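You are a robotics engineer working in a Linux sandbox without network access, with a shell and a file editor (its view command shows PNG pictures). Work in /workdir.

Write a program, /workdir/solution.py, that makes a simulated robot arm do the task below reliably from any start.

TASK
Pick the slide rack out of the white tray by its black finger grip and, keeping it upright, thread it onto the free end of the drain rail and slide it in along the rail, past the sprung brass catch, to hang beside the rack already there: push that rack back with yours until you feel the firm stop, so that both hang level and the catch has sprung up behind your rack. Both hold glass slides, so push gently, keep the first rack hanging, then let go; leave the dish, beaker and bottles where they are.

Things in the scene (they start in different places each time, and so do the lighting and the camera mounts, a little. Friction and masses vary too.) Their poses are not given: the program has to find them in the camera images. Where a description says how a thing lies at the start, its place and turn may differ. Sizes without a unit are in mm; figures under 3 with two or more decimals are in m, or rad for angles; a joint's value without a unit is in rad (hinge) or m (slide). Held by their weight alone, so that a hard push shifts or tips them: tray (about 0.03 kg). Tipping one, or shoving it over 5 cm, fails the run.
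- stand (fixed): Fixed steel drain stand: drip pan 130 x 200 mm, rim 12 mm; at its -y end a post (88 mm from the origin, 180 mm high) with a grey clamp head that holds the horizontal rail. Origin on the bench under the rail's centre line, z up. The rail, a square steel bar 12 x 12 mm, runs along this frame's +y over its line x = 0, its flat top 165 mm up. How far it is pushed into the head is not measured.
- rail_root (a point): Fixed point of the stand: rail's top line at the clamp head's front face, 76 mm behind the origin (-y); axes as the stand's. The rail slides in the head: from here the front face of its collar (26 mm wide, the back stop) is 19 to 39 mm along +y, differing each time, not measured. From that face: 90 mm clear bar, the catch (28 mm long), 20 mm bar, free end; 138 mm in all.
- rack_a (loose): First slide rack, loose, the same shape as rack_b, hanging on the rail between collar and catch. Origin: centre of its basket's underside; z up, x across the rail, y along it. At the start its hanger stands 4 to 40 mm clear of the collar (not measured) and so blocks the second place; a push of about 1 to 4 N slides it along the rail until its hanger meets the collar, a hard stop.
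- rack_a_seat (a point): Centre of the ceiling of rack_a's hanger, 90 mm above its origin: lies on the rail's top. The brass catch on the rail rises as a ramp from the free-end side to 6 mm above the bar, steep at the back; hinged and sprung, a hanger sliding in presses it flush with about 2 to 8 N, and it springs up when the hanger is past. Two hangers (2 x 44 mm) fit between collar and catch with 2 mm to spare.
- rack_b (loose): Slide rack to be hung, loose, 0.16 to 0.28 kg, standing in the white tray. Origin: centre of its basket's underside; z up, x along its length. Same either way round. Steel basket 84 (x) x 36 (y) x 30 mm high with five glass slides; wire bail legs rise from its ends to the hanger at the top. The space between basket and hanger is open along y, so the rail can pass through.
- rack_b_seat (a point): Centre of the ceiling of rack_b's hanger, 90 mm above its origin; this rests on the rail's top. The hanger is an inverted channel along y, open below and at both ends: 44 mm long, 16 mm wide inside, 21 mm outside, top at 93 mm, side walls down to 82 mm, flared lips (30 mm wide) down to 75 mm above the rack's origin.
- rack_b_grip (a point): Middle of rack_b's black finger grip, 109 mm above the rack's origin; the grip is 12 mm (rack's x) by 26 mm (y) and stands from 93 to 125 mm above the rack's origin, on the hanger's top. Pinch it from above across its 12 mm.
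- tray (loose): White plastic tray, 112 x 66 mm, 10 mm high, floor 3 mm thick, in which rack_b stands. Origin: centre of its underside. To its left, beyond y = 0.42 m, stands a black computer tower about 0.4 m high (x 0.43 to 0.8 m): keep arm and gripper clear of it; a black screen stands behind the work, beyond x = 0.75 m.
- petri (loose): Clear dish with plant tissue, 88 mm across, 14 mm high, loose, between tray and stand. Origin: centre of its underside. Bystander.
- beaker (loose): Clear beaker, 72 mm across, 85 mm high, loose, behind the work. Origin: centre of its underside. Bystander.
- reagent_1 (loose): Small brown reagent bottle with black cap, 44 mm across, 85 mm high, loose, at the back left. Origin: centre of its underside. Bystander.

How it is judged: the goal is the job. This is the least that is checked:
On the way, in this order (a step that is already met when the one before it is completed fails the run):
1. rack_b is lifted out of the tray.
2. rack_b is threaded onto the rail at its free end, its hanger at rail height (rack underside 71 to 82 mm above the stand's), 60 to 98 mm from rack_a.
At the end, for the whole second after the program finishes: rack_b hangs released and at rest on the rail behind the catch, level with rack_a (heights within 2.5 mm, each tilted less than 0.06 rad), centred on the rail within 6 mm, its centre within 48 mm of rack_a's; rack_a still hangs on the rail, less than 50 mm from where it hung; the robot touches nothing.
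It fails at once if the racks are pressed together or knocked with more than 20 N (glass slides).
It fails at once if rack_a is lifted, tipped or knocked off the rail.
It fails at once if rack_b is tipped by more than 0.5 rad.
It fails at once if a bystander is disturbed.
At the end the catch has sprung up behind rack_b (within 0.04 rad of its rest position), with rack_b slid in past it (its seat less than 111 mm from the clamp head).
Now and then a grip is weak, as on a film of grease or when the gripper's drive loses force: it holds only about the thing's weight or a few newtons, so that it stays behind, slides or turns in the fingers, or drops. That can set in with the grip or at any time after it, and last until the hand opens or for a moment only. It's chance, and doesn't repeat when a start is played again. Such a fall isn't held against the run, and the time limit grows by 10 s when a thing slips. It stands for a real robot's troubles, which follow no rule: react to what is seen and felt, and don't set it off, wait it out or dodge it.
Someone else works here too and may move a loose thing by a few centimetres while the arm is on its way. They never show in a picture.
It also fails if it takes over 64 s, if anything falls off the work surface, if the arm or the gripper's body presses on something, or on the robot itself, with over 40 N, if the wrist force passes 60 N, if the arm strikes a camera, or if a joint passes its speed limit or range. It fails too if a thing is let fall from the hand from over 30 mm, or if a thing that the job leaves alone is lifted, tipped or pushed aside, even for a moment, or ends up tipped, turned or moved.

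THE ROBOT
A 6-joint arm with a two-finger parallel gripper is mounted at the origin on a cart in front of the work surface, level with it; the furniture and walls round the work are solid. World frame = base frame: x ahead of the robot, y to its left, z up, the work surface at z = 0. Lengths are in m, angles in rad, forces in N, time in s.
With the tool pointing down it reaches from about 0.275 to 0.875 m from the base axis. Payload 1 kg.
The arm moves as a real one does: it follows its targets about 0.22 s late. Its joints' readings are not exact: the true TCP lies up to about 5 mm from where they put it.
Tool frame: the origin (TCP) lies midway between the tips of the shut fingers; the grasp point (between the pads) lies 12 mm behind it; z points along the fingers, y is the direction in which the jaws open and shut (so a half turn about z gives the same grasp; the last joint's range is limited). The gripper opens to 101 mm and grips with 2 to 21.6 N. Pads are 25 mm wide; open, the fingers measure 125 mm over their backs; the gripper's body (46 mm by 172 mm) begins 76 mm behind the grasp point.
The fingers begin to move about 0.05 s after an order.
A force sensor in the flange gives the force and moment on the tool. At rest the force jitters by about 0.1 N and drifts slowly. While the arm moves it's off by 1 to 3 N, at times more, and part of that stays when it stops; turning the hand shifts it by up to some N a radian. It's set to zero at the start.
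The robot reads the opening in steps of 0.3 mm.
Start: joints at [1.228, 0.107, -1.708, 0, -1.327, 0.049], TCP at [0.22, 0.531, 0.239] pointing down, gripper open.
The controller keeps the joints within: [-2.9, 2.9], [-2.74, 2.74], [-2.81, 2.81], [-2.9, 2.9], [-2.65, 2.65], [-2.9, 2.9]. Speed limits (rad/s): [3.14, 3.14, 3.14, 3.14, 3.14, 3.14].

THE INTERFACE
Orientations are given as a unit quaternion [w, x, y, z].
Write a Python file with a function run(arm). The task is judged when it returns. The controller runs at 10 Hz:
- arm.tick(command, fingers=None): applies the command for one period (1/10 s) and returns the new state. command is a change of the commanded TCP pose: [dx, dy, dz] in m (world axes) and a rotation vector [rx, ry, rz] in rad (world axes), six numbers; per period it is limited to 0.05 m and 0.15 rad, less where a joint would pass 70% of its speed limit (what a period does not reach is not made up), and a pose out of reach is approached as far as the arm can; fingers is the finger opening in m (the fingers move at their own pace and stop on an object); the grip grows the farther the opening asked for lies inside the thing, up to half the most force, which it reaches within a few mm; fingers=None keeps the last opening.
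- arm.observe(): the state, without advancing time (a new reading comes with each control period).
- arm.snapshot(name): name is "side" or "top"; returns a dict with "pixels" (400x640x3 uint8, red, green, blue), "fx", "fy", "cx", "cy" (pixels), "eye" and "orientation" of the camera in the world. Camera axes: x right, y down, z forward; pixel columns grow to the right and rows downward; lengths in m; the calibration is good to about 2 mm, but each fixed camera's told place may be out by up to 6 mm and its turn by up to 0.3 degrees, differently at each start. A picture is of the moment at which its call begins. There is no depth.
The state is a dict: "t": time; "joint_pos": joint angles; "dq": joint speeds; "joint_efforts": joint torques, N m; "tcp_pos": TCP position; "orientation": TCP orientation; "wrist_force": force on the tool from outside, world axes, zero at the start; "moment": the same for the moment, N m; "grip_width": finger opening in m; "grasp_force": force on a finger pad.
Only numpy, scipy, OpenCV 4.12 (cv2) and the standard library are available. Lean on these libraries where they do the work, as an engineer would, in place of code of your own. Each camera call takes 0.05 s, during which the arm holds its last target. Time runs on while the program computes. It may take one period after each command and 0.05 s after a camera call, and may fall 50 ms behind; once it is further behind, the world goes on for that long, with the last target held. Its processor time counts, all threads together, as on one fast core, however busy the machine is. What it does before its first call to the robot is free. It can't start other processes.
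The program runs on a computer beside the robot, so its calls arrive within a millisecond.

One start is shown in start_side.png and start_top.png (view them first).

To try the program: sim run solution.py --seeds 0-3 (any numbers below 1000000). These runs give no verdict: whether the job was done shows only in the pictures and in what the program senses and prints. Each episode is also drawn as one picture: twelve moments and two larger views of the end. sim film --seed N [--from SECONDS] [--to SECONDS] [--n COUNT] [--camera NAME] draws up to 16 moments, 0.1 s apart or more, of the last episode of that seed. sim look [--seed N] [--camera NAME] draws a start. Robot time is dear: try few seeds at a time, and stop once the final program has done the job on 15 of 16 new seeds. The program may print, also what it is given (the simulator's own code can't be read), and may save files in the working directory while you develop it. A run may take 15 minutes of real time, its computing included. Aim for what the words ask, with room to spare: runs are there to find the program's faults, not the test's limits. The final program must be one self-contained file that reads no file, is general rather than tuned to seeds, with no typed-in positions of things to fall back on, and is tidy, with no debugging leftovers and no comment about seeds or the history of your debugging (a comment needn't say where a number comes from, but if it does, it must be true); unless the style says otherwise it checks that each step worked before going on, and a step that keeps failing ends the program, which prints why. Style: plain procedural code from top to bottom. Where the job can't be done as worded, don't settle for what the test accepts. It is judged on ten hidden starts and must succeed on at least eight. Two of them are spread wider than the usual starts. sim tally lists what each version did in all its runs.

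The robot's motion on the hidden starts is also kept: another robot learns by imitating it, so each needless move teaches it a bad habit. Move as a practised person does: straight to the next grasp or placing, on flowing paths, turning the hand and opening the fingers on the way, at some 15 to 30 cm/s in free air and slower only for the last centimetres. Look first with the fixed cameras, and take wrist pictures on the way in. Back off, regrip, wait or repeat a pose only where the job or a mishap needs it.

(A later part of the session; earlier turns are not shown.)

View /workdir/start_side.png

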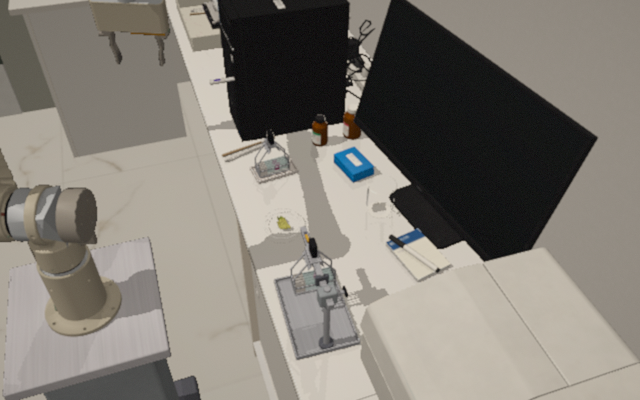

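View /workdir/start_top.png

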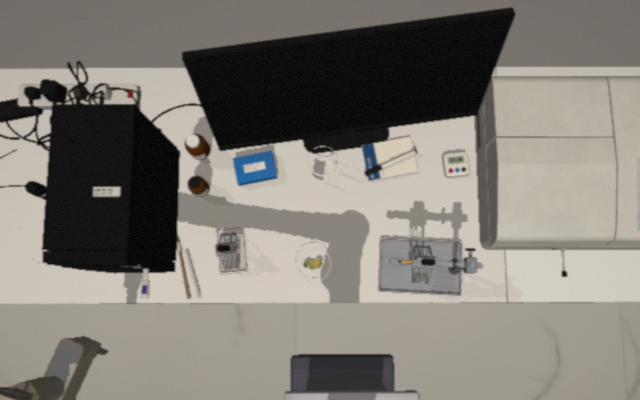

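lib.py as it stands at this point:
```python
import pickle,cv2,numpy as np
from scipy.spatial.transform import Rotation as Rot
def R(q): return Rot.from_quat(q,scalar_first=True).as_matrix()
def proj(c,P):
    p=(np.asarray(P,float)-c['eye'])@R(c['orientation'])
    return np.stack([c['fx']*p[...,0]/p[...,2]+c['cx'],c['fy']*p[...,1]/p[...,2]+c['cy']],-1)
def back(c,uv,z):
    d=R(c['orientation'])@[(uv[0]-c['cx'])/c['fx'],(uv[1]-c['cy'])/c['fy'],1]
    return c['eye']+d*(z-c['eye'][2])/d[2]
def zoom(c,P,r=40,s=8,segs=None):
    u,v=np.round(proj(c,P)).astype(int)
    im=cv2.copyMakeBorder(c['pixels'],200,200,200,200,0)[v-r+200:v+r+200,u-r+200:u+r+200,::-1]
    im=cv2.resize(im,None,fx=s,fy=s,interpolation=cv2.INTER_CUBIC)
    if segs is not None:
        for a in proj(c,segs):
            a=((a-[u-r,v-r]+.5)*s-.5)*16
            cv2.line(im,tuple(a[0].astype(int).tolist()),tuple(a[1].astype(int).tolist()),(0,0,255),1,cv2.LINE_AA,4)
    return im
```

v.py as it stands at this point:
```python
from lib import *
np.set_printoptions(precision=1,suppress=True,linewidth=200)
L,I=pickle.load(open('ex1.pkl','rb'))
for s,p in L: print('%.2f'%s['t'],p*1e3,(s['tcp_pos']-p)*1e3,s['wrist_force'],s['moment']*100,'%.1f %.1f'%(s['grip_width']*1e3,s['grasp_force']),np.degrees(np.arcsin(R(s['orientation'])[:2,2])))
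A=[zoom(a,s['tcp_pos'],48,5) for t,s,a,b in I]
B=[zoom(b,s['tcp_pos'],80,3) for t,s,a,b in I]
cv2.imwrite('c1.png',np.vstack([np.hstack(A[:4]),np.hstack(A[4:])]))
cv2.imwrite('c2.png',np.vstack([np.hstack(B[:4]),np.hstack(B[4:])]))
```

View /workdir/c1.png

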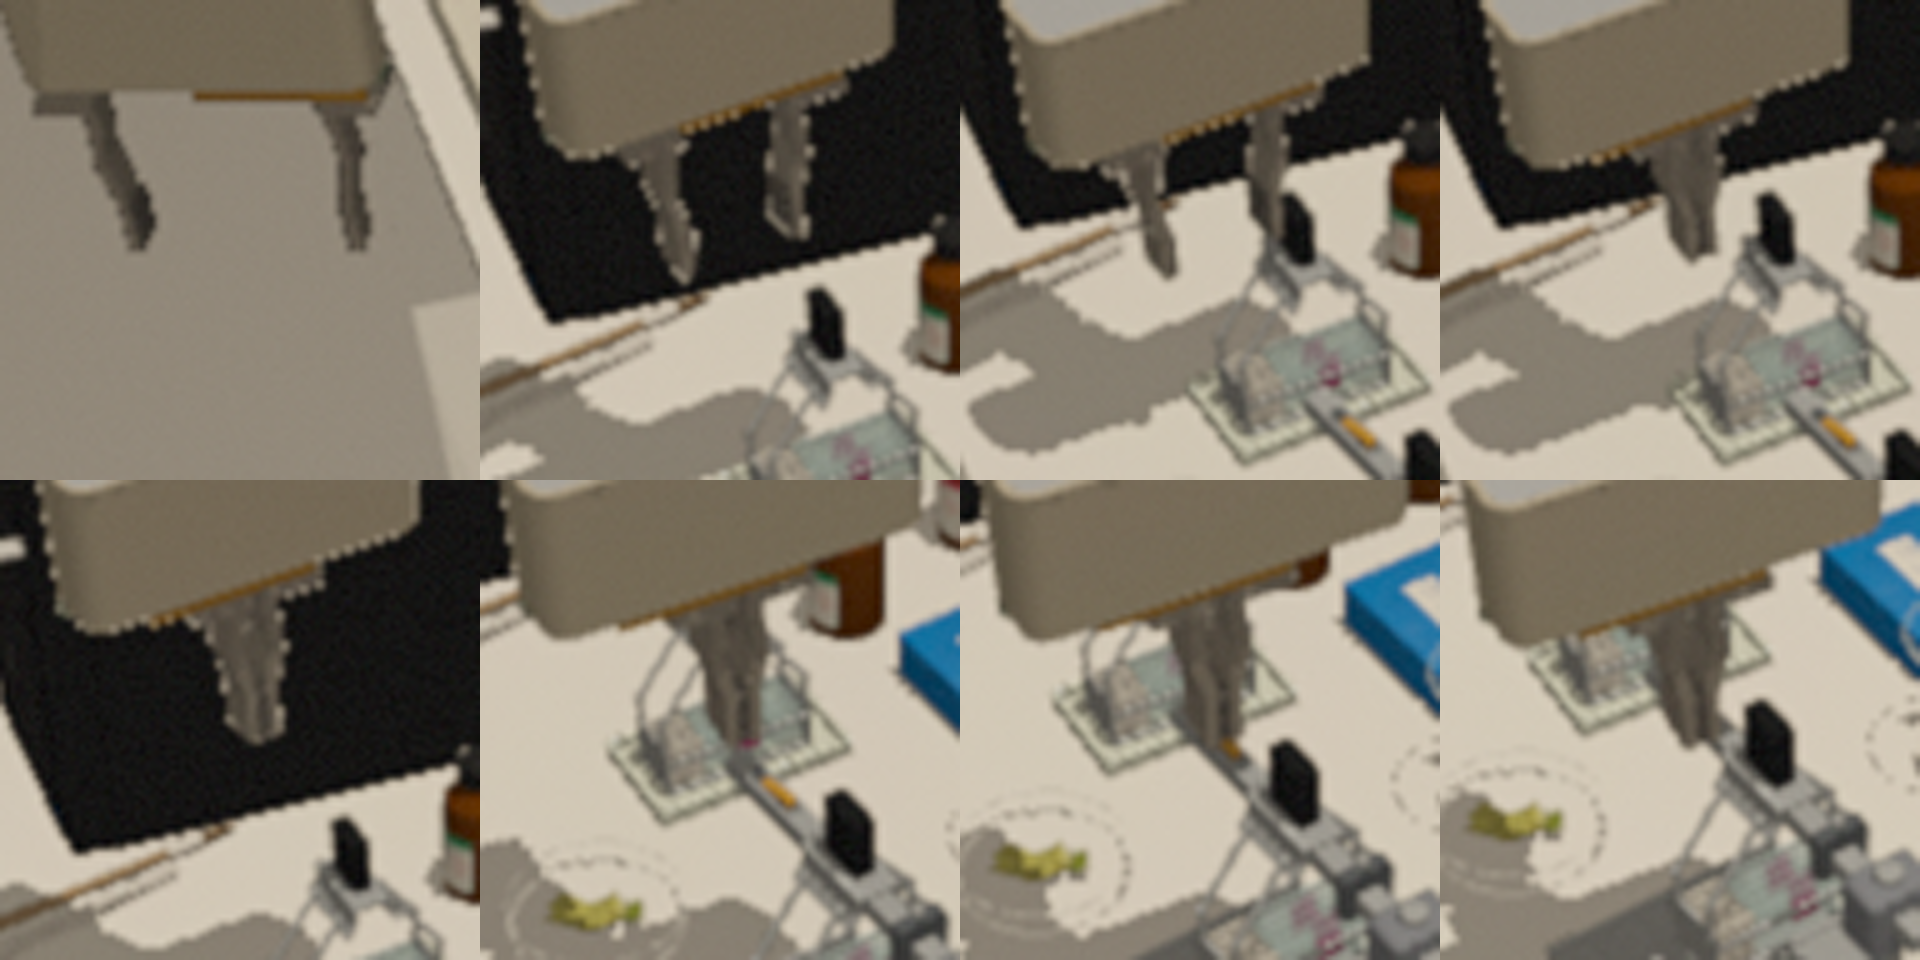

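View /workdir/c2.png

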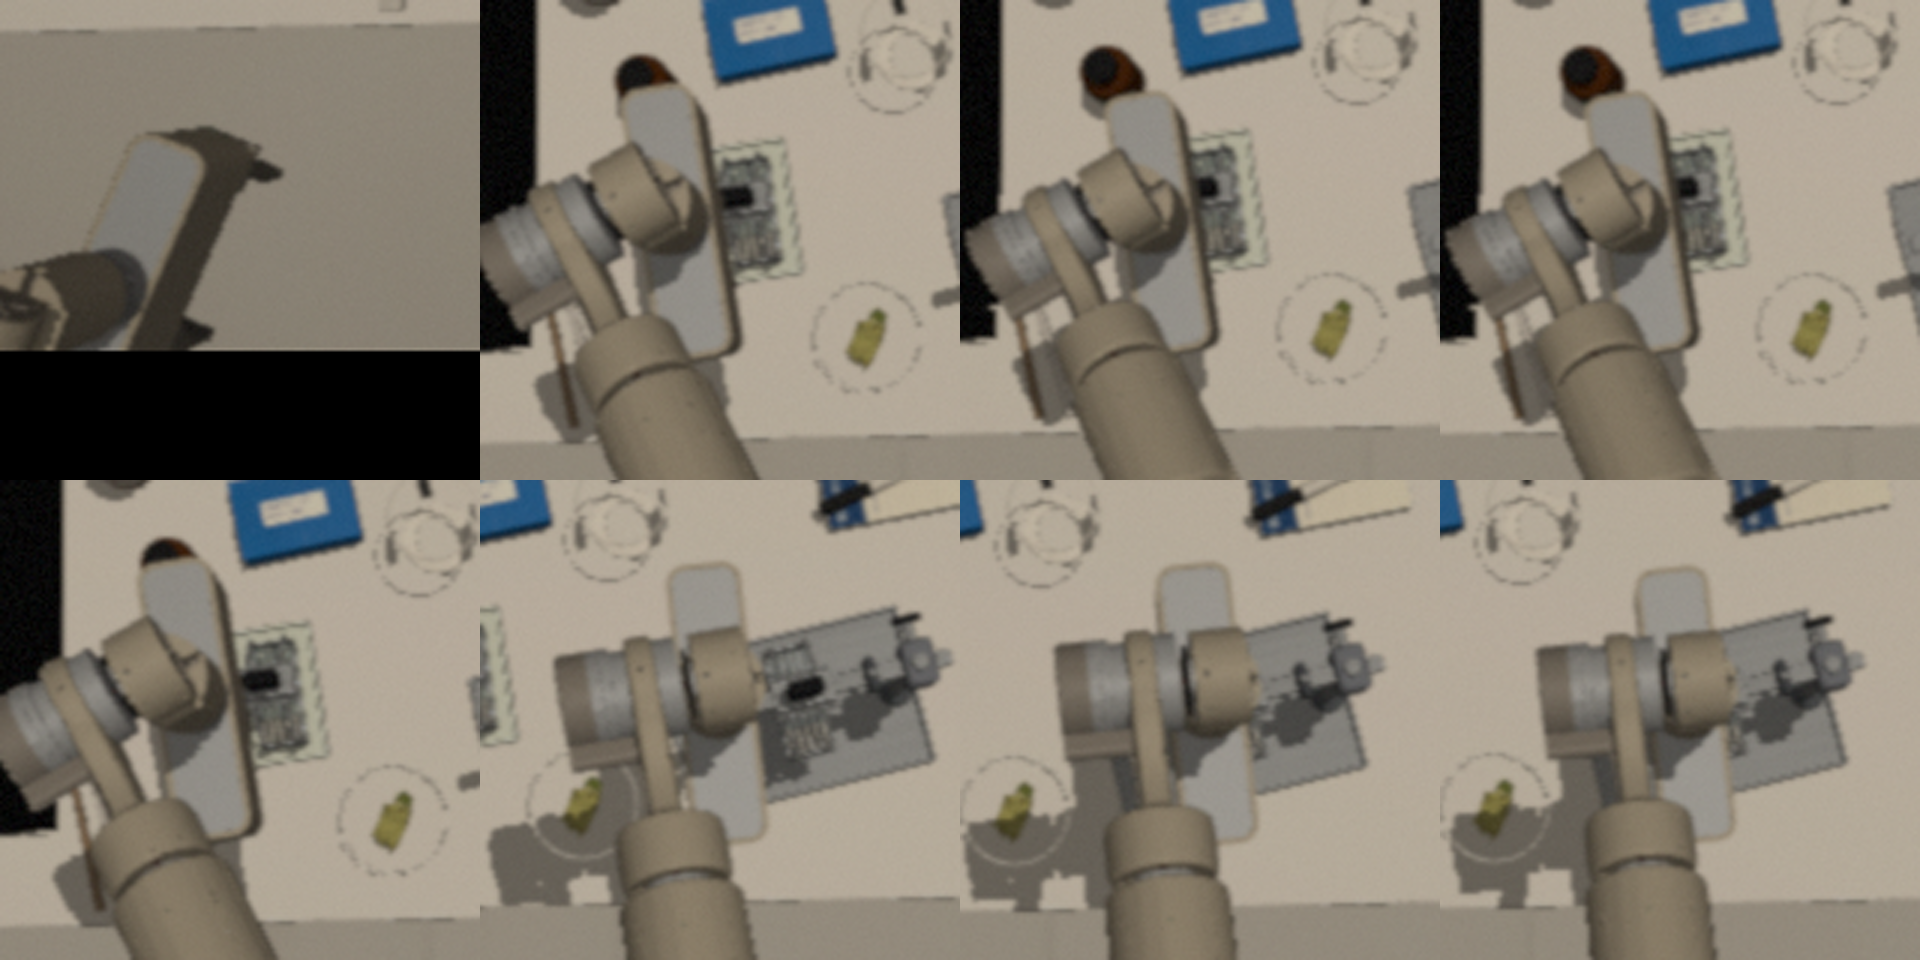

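```bash
cd /workdir; cat > v.py <<'E'
from lib import *
np.set_printoptions(precision=4,suppress=True,linewidth=200)
for i in range(8):
    s=pickle.load(open(f'probe_{i}.pkl','rb'))['s'];print(s['tcp_pos'],s['joint_pos'],s['orientation'])
L,I=pickle.load(open('ex1.pkl','rb'))
for k in (2,5): print(I[k][1]['tcp_pos'],I[k][1]['joint_pos'])
f=lambda c:cv2.resize(c['pixels'][...,::-1],None,fx=1.5,fy=1.5,interpolation=cv2.INTER_CUBIC)
cv2.imwrite('c1.png',np.vstack([np.hstack([f(I[k][2]),f(I[k][3])]) for k in (2,5)]))
E
python3 v.py
```

View /workdir/c1.png

View /workdir/pics/film_9_1.png

```text
[0.2187 0.5314 0.233 ] [ 1.228   0.1163 -1.7075  0.0026 -1.3275  0.049 ] [ 0.0019  0.8314  0.5557 -0.0046]
[0.2187 0.5314 0.233 ] [ 1.228   0.1163 -1.7075  0.0026 -1.3275  0.049 ] [ 0.0019  0.8314  0.5557 -0.0046]
[0.2187 0.5314 0.233 ] [ 1.228   0.1163 -1.7075  0.0026 -1.3275  0.049 ] [ 0.0019  0.8314  0.5557 -0.0046]
[0.2187 0.5314 0.233 ] [ 1.228   0.1163 -1.7075  0.0026 -1.3275  0.049 ] [ 0.0019  0.8314  0.5557 -0.0046]
[0.2187 0.5314 0.233 ] [ 1.228   0.1163 -1.7075  0.0026 -1.3275  0.049 ] [ 0.0019  0.8314  0.5557 -0.0046]
[0.2187 0.5314 0.233 ] [ 1.228   0.1163 -1.7075  0.0026 -1.3275  0.049 ] [ 0.0019  0.8314  0.5557 -0.0046]
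[0.2187 0.5314 0.233 ] [ 1.228   0.1163 -1.7075  0.0026 -1.3275  0.049 ] [ 0.0019  0.8314  0.5557 -0.0046]
[0.2187 0.5314 0.233 ] [ 1.228   0.1163 -1.7075  0.0026 -1.3275  0.049 ] [ 0.0019  0.8314  0.5557 -0.0046]
[0.4978 0.257  0.1058] [ 0.5224  0.1883 -1.8767  0.0097 -1.0707 -1.2108]
[0.483  0.0553 0.1954] [ 0.1658 -0.0809 -1.9786  0.0103 -1.2412 -1.4966]
```

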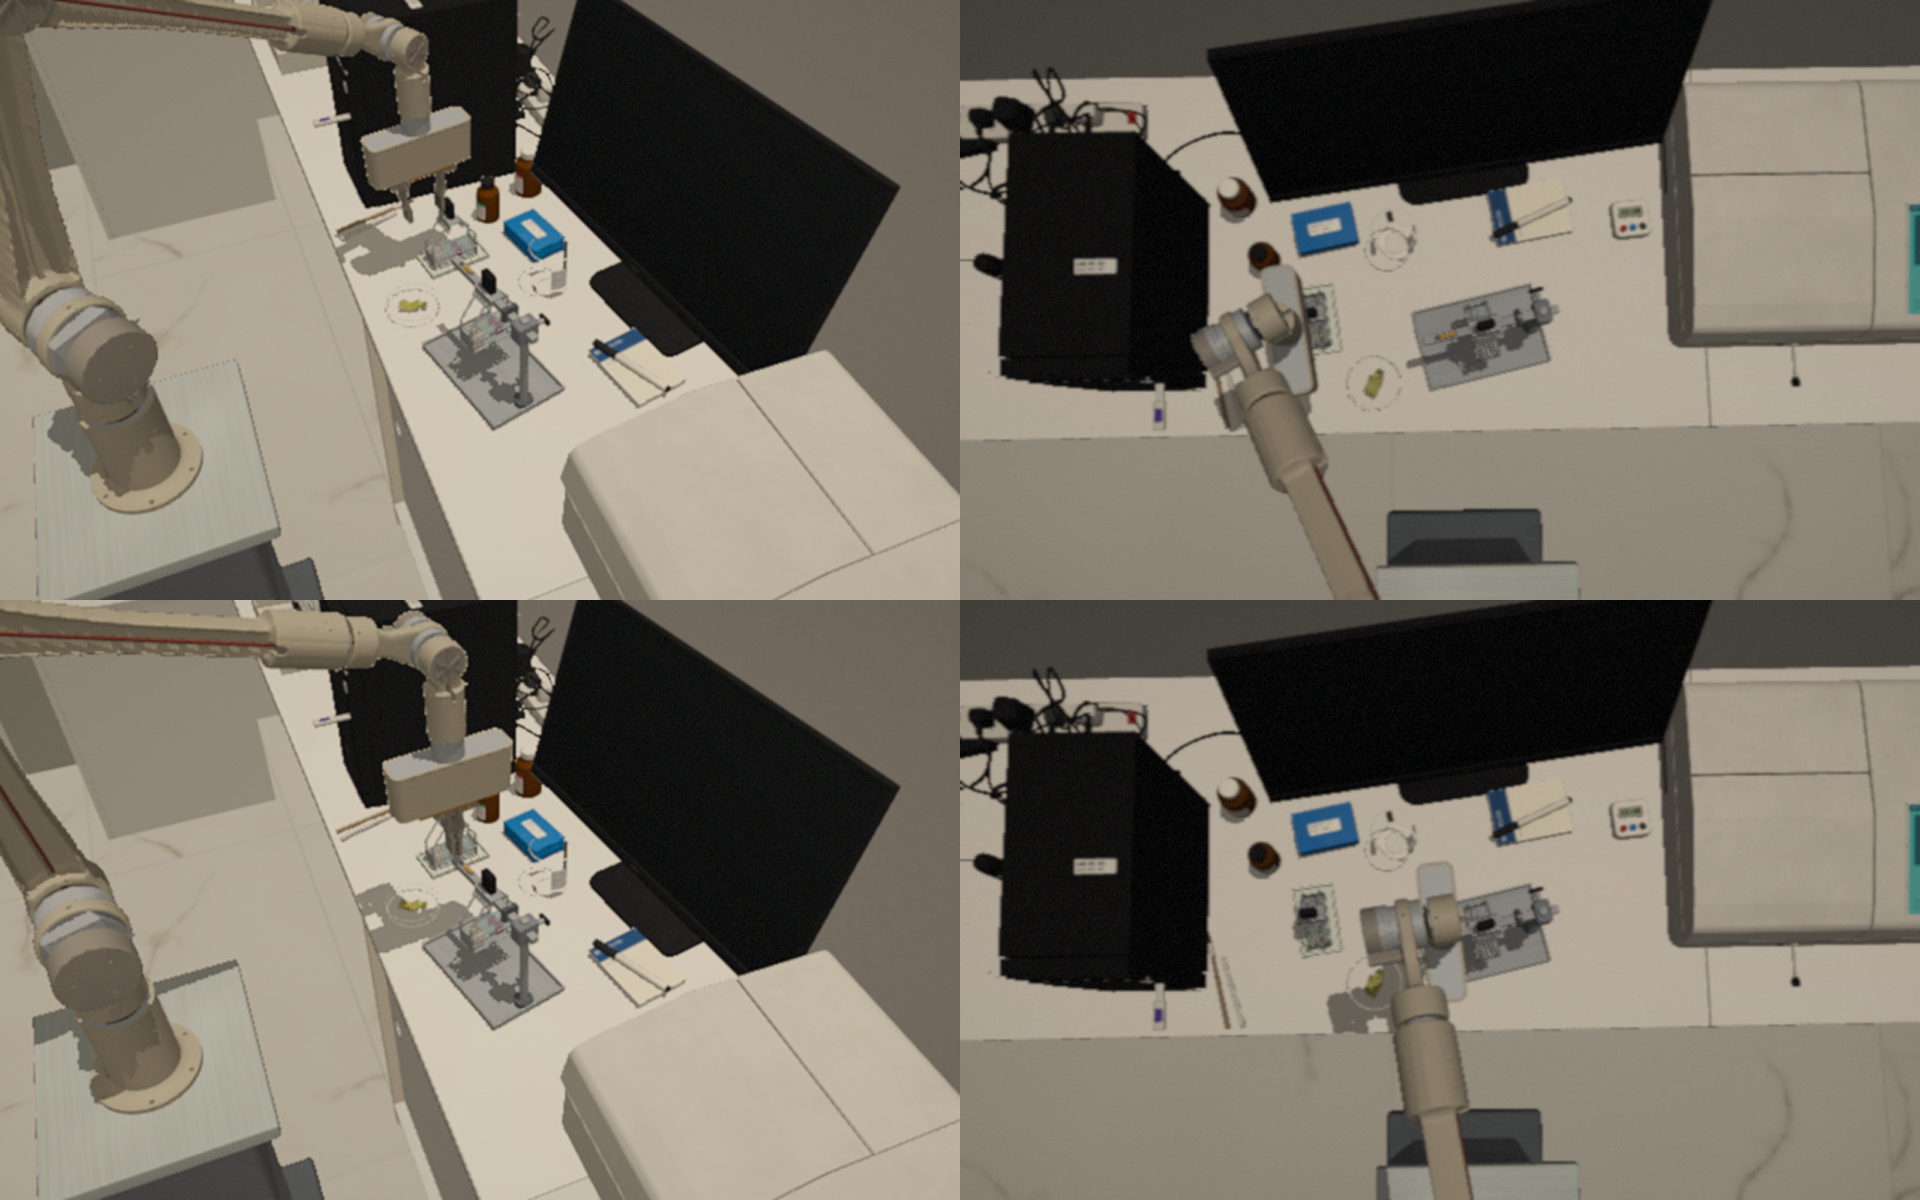

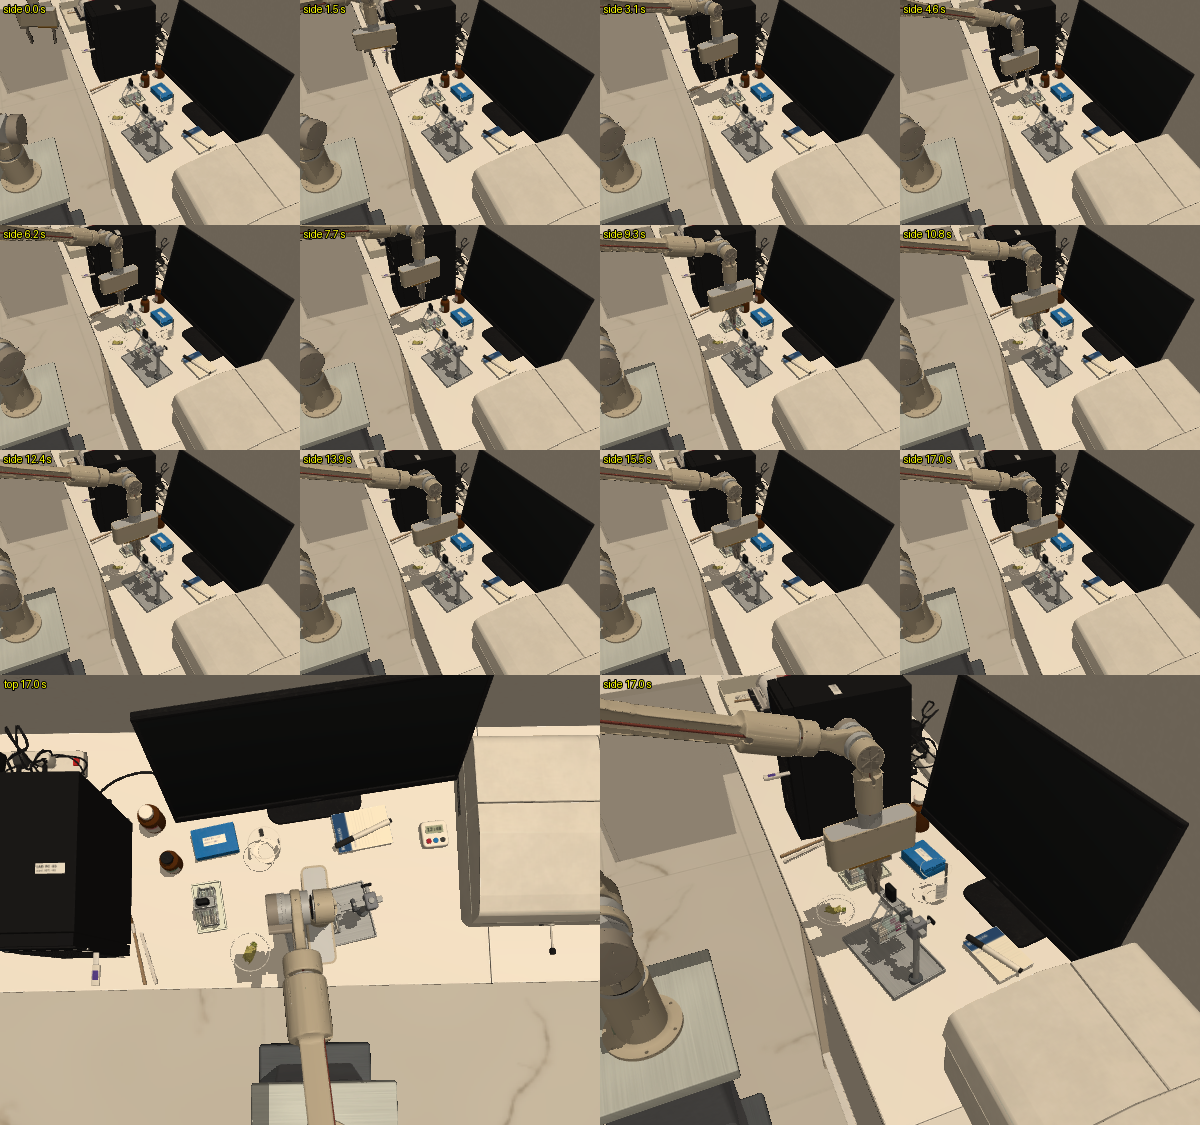

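```bash
cd /workdir; cat > v.py <<'E'
from lib import *
np.set_printoptions(precision=4,suppress=True,linewidth=200)
L,I=pickle.load(open('ex1.pkl','rb'))
_,s,a,b=I[2];p=s['tcp_pos']
for z in (.36,.38,.40,.42,.44): print(z,proj(a,[p[0]+.012,p[1]-.02,z])*1.5, proj(b,[p[0],p[1],z])*1.5+[960,0])
t=lambda u,v,z:back(b,((u-960)/1.5,v/1.5),z)
print('motor',t(1191,336,.40),t(1208,376,.40),t(1275,315,.42))
print('tower foot',t(1209,205,0),t(1206,388,0),'top',t(1137,133,.4),t(1122,358,.4))
print('usb',t(1159,428,.2))
for z in(.1,.15,.2,.25):print(z,proj(a,t(1159,428,z))*1.5,t(1159,428,z))
E
python3 v.py
```

```text
0.36 [419.796   80.7293] [1276.0112  318.6711]
0.38 [418.7818  68.3555] [1272.8996  316.7146]
0.4 [417.7449  55.7032] [1269.667   314.6821]
0.42 [416.6843  42.7628] [1266.3063  312.569 ]
0.44 [415.5992  29.5243] [1262.8097  310.3704]
motor [0.4746 0.3481 0.4   ] [0.4278 0.3277 0.4   ] [0.4948 0.2471 0.42  ]
tower foot [0.7319 0.4349 0.    ] [0.4311 0.4354 0.    ] top [0.7194 0.4166 0.4   ] [0.4505 0.4273 0.4   ]
usb [0.3691 0.4461 0.2   ]
0.1 [313.0525 160.1998] [0.369  0.4777 0.1   ]
0.15 [310.7168 141.5455] [0.3691 0.4619 0.15  ]
0.2 [308.2379 121.7472] [0.3691 0.4461 0.2   ]
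0.25 [305.6022 100.6966] [0.3692 0.4303 0.25  ]
```

```bash
cd /workdir; cat > per.py <<'E'
from lib import *
import itertools
CUBE=np.array(list(itertools.product((-.5,.5),repeat=3)))
def box(c,s,g): return (np.array(c)+CUBE*s)/1000,g
def wire(a,b,d,g):
    o=np.array([[1,1,1],[1,-1,-1],[-1,1,-1],[-1,-1,1]])*d/2.4
    return np.vstack([a+o,b+o])/1000,g
def rack(q=(41,12,57,11,17,88,2.6,.42,.55,.85,.5,.1,28)):
    x0,y0,z1,x2,y2,z2,d,gw,gb,gh,gl,gg,hb=q
    S=[box((0,0,hb/2),(84,36,hb),gb)]
    for sx in(-1,1):
        for sy in(-1,1):
            S+=[wire((sx*x0,sy*y0,28),(sx*x0,sy*y0,z1),d,gw),wire((sx*x0,sy*y0,z1),(sx*x2,sy*y2,z2),d,gw)]
        S+=[box((sx*12.5,0,78.5),(4,44,5),gl),box((sx*9.25,0,87),(2.5,44,10),gl)]
    S+=[box((0,0,92.5),(21,44,1),gh),box((0,0,109),(12,26,32),gg)]
    return S
def band(im):
    l=np.log(im+.08)
    return np.tanh((cv2.GaussianBlur(l,(0,0),.6)-cv2.GaussianBlur(l,(0,0),2.))*5)
def prep(c):
    g=cv2.cvtColor(c['pixels'],cv2.COLOR_RGB2GRAY).astype(np.float32)
    c['band']=band(g/np.percentile(g[::4,::4],90));return c
def render(c,S,pos,rot):
    uv=proj(c,np.array([s[0] for s in S])@rot.T+pos)
    lo=np.floor(uv.min((0,1))).astype(int)-4;w,h=np.ceil(uv.max((0,1))).astype(int)+5-lo
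    im=np.ones((h*4,w*4),np.float32)
    for p,(_,g) in zip(np.round(((uv-lo+.5)*4-.5)*16).astype(np.int32),S):
        cv2.fillConvexPoly(im,cv2.convexHull(p),g,cv2.LINE_8,4)
    return band(cv2.GaussianBlur(cv2.resize(im,(w,h),interpolation=cv2.INTER_AREA),(0,0),.6)),lo
def match(c,S,pos,rot,r):
    t,lo=render(c,S,pos,rot);h,w=t.shape
    win=cv2.getRectSubPix(c['band'],(w+2*r,h+2*r),(lo[0]+(w-1)/2,lo[1]+(h-1)/2))
    m=cv2.matchTemplate(win,t,cv2.TM_CCORR_NORMED)
    _,s,_,(i,j)=cv2.minMaxLoc(m[1:-1,1:-1]);i+=1;j+=1
    pk=lambda a,b,c:np.clip(.5*(a-c)/min(a-2*b+c,-1e-6),-.5,.5)
    return s,np.array([i-r+pk(*m[j,i-1:i+2]),j-r+pk(*m[j-1:j+2,i])])
rz=lambda a:Rot.from_euler('z',a).as_matrix()
def locate(c,S,pos,yaws,r,h=.07):
    res=[match(c,S,pos,rz(y),r) for y in yaws];k=np.argmax([s for s,_ in res])
    return res[k][0],back(c,proj(c,pos+[0,0,h])+res[k][1],pos[2]+h)-[0,0,h],yaws[k]
E
cat > f1.py <<'E'
from per import *
np.set_printoptions(precision=4,suppress=True,linewidth=200)
from scipy.optimize import minimize
g=[(288,146),(172,208),(150,241),(164,157),(102,229),(117,163),(303,258),(153,226)]
D=[];S=rack()
for i in range(8):
    d=pickle.load(open(f'probe_{i}.pkl','rb'));t=prep(d['top'][0]);s=prep(d['side'][0])
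    p=back(t,np.array(g[i])/2+[150,130],.115);p[2]=.003
    ys=np.radians(np.arange(-24,25,1.5))
    a=locate(t,S,p,ys,6);b=locate(s,S,p,ys,10)
    print(i,'%.2f %.2f'%(a[0],b[0]),a[1],(b[1]-a[1])*1e3,np.degrees([a[2],b[2]]))
    D+=[[t,a[1],a[2]],[s,b[1],b[2]]]
q=np.array((41,12,57,11,17,88,2.6,.42,.55,.85,.5,.1,28.));sc=np.array([1,1,2,1,1,1,.4,.05,.05,.05,.05,.03,1])
f=lambda q:-np.mean([match(c,rack(q),p,rz(y),3)[0] for c,p,y in D])
for it in range(3):
    r=minimize(lambda x:f(q+x*sc),np.zeros(13),method='Nelder-Mead',options=dict(maxfev=500,initial_simplex=np.vstack([np.zeros(13),np.eye(13)*2])));q=q+r.x*sc;print(r.fun,q)
    for e in D: _,e[1],e[2]=locate(e[0],rack(q),e[1],e[2]+np.radians(np.arange(-4,4.1,.5)),3)
for i in range(8): print((D[2*i+1][1]-D[2*i][1])*1e3,np.degrees([D[2*i][2],D[2*i+1][2]]))
V=[]
for c,p,y in D[:8]:
    t,lo=render(c,rack(q),p,rz(y));w=c['band'][lo[1]:lo[1]+t.shape[0],lo[0]:lo[0]+t.shape[1]]
    o=np.zeros((160,70));o[:t.shape[0],:t.shape[1]]=t;o[80:80+t.shape[0],:t.shape[1]]=w;V.append(o)
cv2.imwrite('c1.png',cv2.resize(np.hstack(V)*127+128,None,fx=3,fy=3))
E
time python3 f1.py
```

View /workdir/c1.png

```text
0 0.68 0.53 [0.5791 0.1349 0.003 ] [-10.2108  -4.3024  -0.    ] [-12.  -16.5]
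1 0.60 0.53 [0.4967 0.2559 0.003 ] [-1.7512  4.2738  0.    ] [9. 9.]
2 0.70 0.33 [0.4533 0.279  0.003 ] [ 1.8227 -5.536   0.    ] [4.5 3. ]
3 0.66 0.42 [0.5354 0.257  0.003 ] [  6.5223 -14.8634  -0.    ] [6. 9.]
4 0.76 0.26 [0.4962 0.3207 0.003 ] [ 1.2766 -3.5952  0.    ] [10.5 13.5]
5 0.73 0.25 [0.5534 0.3163 0.003 ] [ -7.0748 -11.7564  -0.    ] [ 13.5 -19.5]
6 0.74 0.53 [0.4315 0.0837 0.003 ] [-5.5765  0.7357  0.    ] [1.5 0. ]
7 0.73 0.39 [0.4574 0.2633 0.003 ] [6.2421 5.4789 0.    ] [10.5 10.5]
-0.625310386531055 [40.4768 13.3867 47.0077  4.2072 12.9288 95.5718  2.2178  0.268   0.411   0.7474  0.2796 -0.0693 23.7976]
-0.6370540354400873 [40.3437 13.1745 47.1387  4.378  13.5004 95.4391  2.6732  0.3094  0.4201  0.7063  0.2788 -0.0668 23.3322]
-0.6386403385549784 [40.2663 13.1257 47.1956  4.3421 13.7137 95.4307  2.7153  0.3169  0.4178  0.6976  0.2842 -0.0692 23.3478]
[-8.4191  0.2496 -0.    ] [-13. -14.]
[-1.5839  6.5585  0.    ] [9. 8.]
[ 2.2517 -2.6978  0.    ] [4.  2.5]
[  6.4566 -13.4057  -0.    ] [7.5 4.5]
[ 0.9434 -1.8372 -0.    ] [12. 10.]
[-5.1397 -5.4657 -0.    ] [ 13.5 -12.5]
[-5.3421  2.8455  0.    ] [1.5 0.5]
[ 6.3299  7.116  -0.    ] [10.5  9. ]
/workdir/per.py:18: RuntimeWarning: invalid value encountered in log
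  l=np.log(im+.08)
[ WARN:0@65.374] global loadsave.cpp:1063 imwrite_ Unsupported depth image for selected encoder is fallbacked to CV_8U.

real	1m5.821s
user	1m4.348s
sys	0m1.082s
```

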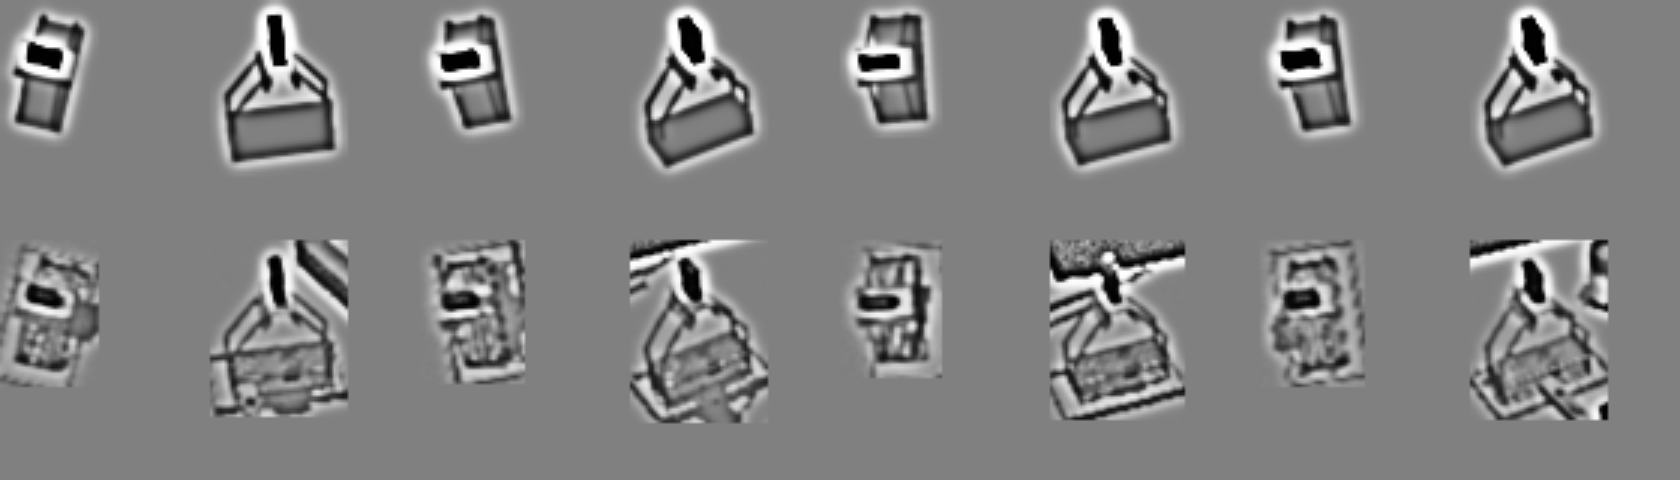

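```bash
cd /workdir; cat > f2.py <<'E'
from per import *
P=[[0.5791,0.1349],[0.4967,0.2559],[0.4533,0.279],[0.5354,0.257],[0.4962,0.3207],[0.5534,0.3163],[0.4315,0.0837],[0.4574,0.2633]]
V=[]
for i in range(8):
    d=pickle.load(open(f'probe_{i}.pkl','rb'));c=d['side'][0]
    g=cv2.cvtColor(c['pixels'],cv2.COLOR_RGB2GRAY).astype(np.float32);g/=np.percentile(g,90)
    l=np.log(g+.25)
    r=np.tanh(5*cv2.morphologyEx(l,cv2.MORPH_BLACKHAT,np.ones((4,4),np.uint8)[:3,:3]))
    r2=np.tanh(4*cv2.morphologyEx(l,cv2.MORPH_BLACKHAT,cv2.getStructuringElement(cv2.MORPH_ELLIPSE,(5,5))))
    u,v=proj(c,P[i]+[.055]).astype(int)
    V.append(np.vstack([x[v-36:v+36,u-30:u+30] for x in (g*.9,r,r2)]))
cv2.imwrite('c1.png',cv2.resize(np.hstack(V)*255,None,fx=4,fy=4).clip(0,255).astype(np.uint8))
E
python3 f2.py
```

View /workdir/c1.png

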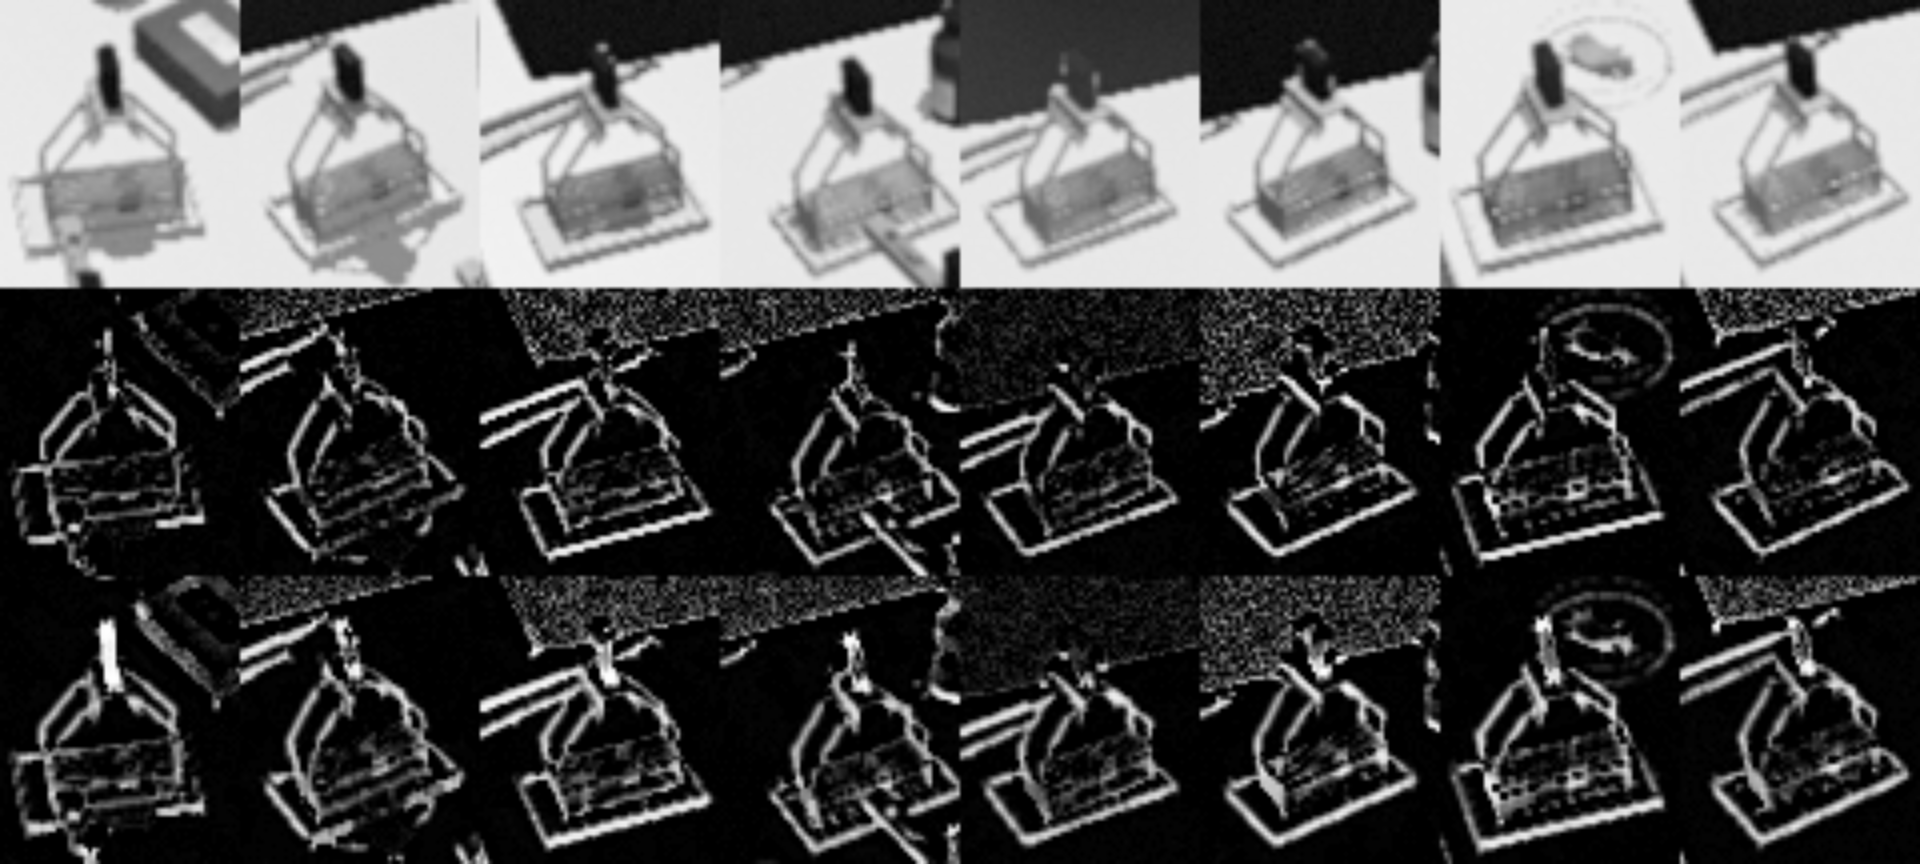

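```bash
cd /workdir; cat >> per.py <<'E'
EPS=[.03,.06]
def band(im,e=None):
    e=e or EPS[1]
    g=np.dstack([cv2.Sobel(im,-1,1,0,scale=.125),cv2.Sobel(im,-1,0,1,scale=.125)])
    return g/np.sqrt((g*g).sum(2,keepdims=True)+np.float32(e*e))
def prep(c):
    g=cv2.cvtColor(c['pixels'],cv2.COLOR_RGB2GRAY).astype(np.float32)
    c['band']=band(g/np.float32(np.percentile(g[::4,::4],90)),EPS[0]);return c
def match(c,S,pos,rot,r,full=False):
    t,lo=render(c,S,pos,rot);h,w=t.shape[:2]
    win=cv2.warpAffine(c['band'],np.float32([[1,0,r-lo[0]],[0,1,r-lo[1]]]),(w+2*r,h+2*r),flags=cv2.INTER_NEAREST)
    m=cv2.matchTemplate(win,t,cv2.TM_CCORR)/np.sqrt((t*t).sum()*(np.abs(t).sum(2)>.05).sum())
    if full: return m
    _,s,_,(i,j)=cv2.minMaxLoc(m[1:-1,1:-1]);i+=1;j+=1
    pk=lambda a,b,c:np.clip(.5*(a-c)/min(a-2*b+c,-1e-6),-.5,.5)
    a,b=pk(*m[j,i-1:i+2]),pk(*m[j-1:j+2,i])
    s+=.25*a*(m[j,i+1]-m[j,i-1])+.25*b*(m[j+1,i]-m[j-1,i])
    return s,np.array([i-r+a,j-r+b])
E
sed -i 's/q=np.array((41,12,57,11,17,88,2.6,.42,.55,.85,.5,.1,28.))/q=np.array((40.5,13,48,9,14,90,2.2,.42,.55,.8,.5,.1,28.))/; s/S=rack()/S=rack((40.5,13,48,9,14,90,2.2,.42,.55,.8,.5,.1,28.))/; /^V=\[\]/,$d' f1.py
cat >> f1.py <<'E'
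V=[]
for c,p,y in D:
    m=match(c,rack(q),p,rz(y),30,True);s=m.max();m[26:35,26:35]=0;print('%.2f/%.2f'%(s,m.max()),end=' ')
    W=np.array([[(sx*q[0],sy*q[1],28),(sx*q[0],sy*q[1],q[2]),(sx*q[0],sy*q[1],q[2]),(sx*q[3],sy*q[4],q[5])] for sx in(-1,1) for sy in(-1,1)]).reshape(-1,2,3)
    E=[(a,b) for cc,ss in(((0,0,15),(84,36,30)),((0,0,109),(12,26,32))) for a,b in itertools.combinations(CUBE*ss+cc,2) if (a!=b).sum()==1]
    V.append(zoom(c,p+[0,0,.06],30,8,np.vstack([W,E])/1000@rz(y).T+p))
cv2.imwrite('c1.png',np.vstack([np.hstack(V[0:8:2]),np.hstack(V[1:8:2]),np.hstack(V[9::2])]))
E
time python3 f1.py
```

View /workdir/c1.png

```text
0 0.56 0.64 [0.5793 0.1351 0.003 ] [-9.6234 -1.1115  0.    ] [-13.5 -13.5]
1 0.53 0.65 [0.4967 0.2562 0.003 ] [-1.4991  5.9361 -0.    ] [10.5  9. ]
2 0.67 0.55 [0.4536 0.2794 0.003 ] [ 1.8545 -3.7385  0.    ] [4.5 3. ]
3 0.58 0.60 [0.5356 0.2571 0.003 ] [  6.4115 -14.8698   0.    ] [7.5 6. ]
4 0.67 0.43 [0.4965 0.3207 0.003 ] [ 0.3082 -2.6312  0.    ] [12. 12.]
5 0.66 0.49 [0.5535 0.3167 0.003 ] [-1.5187  5.6516  0.    ] [12. 12.]
6 0.67 0.65 [0.4316 0.0841 0.003 ] [-5.4304  1.5543  0.    ] [1.5 0. ]
7 0.64 0.60 [0.4576 0.2635 0.003 ] [5.7377 6.6546 0.    ] [10.5 10.5]
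-0.6397710868719937 [40.2878 13.2436 46.1656  8.1843 13.0481 90.3484  2.6428  0.5488  0.5547  0.7782  0.5495  0.1917 23.1711]
-0.6452893341174024 [40.3716 12.9987 45.8688  8.1175 12.9373 90.4246  2.8794  0.549   0.5541  0.7664  0.5484  0.305  22.6086]
-0.6463555020691171 [40.3808 12.9806 45.7476  8.0044 13.0871 90.3206  2.9317  0.5489  0.554   0.782   0.5482  0.3336 22.8004]
[-8.9687  0.9555  0.    ] [-13.  -13.5]
[-1.3934  7.5059 -0.    ] [11.   8.5]
[ 2.4261 -1.6596  0.    ] [3.5 3. ]
[  6.5251 -13.2701   0.    ] [7.  6.5]
[ 0.8049 -0.5258  0.    ] [11.5 11.5]
[-1.3586  7.6206  0.    ] [13. 13.]
[-5.1809  3.1713  0.    ] [ 1.5 -0.5]
[6.2989 8.1935 0.    ] [10.   9.5]
0.59/0.35 0.66/0.31 0.57/0.30 0.67/0.26 0.73/0.32 0.60/0.28 0.63/0.37 0.65/0.20 0.73/0.29 0.50/0.24 0.73/0.30 0.55/0.26 0.67/0.36 0.72/0.26 0.69/0.30 0.67/0.24 

real	1m56.421s
user	1m55.759s
sys	0m0.496s
```

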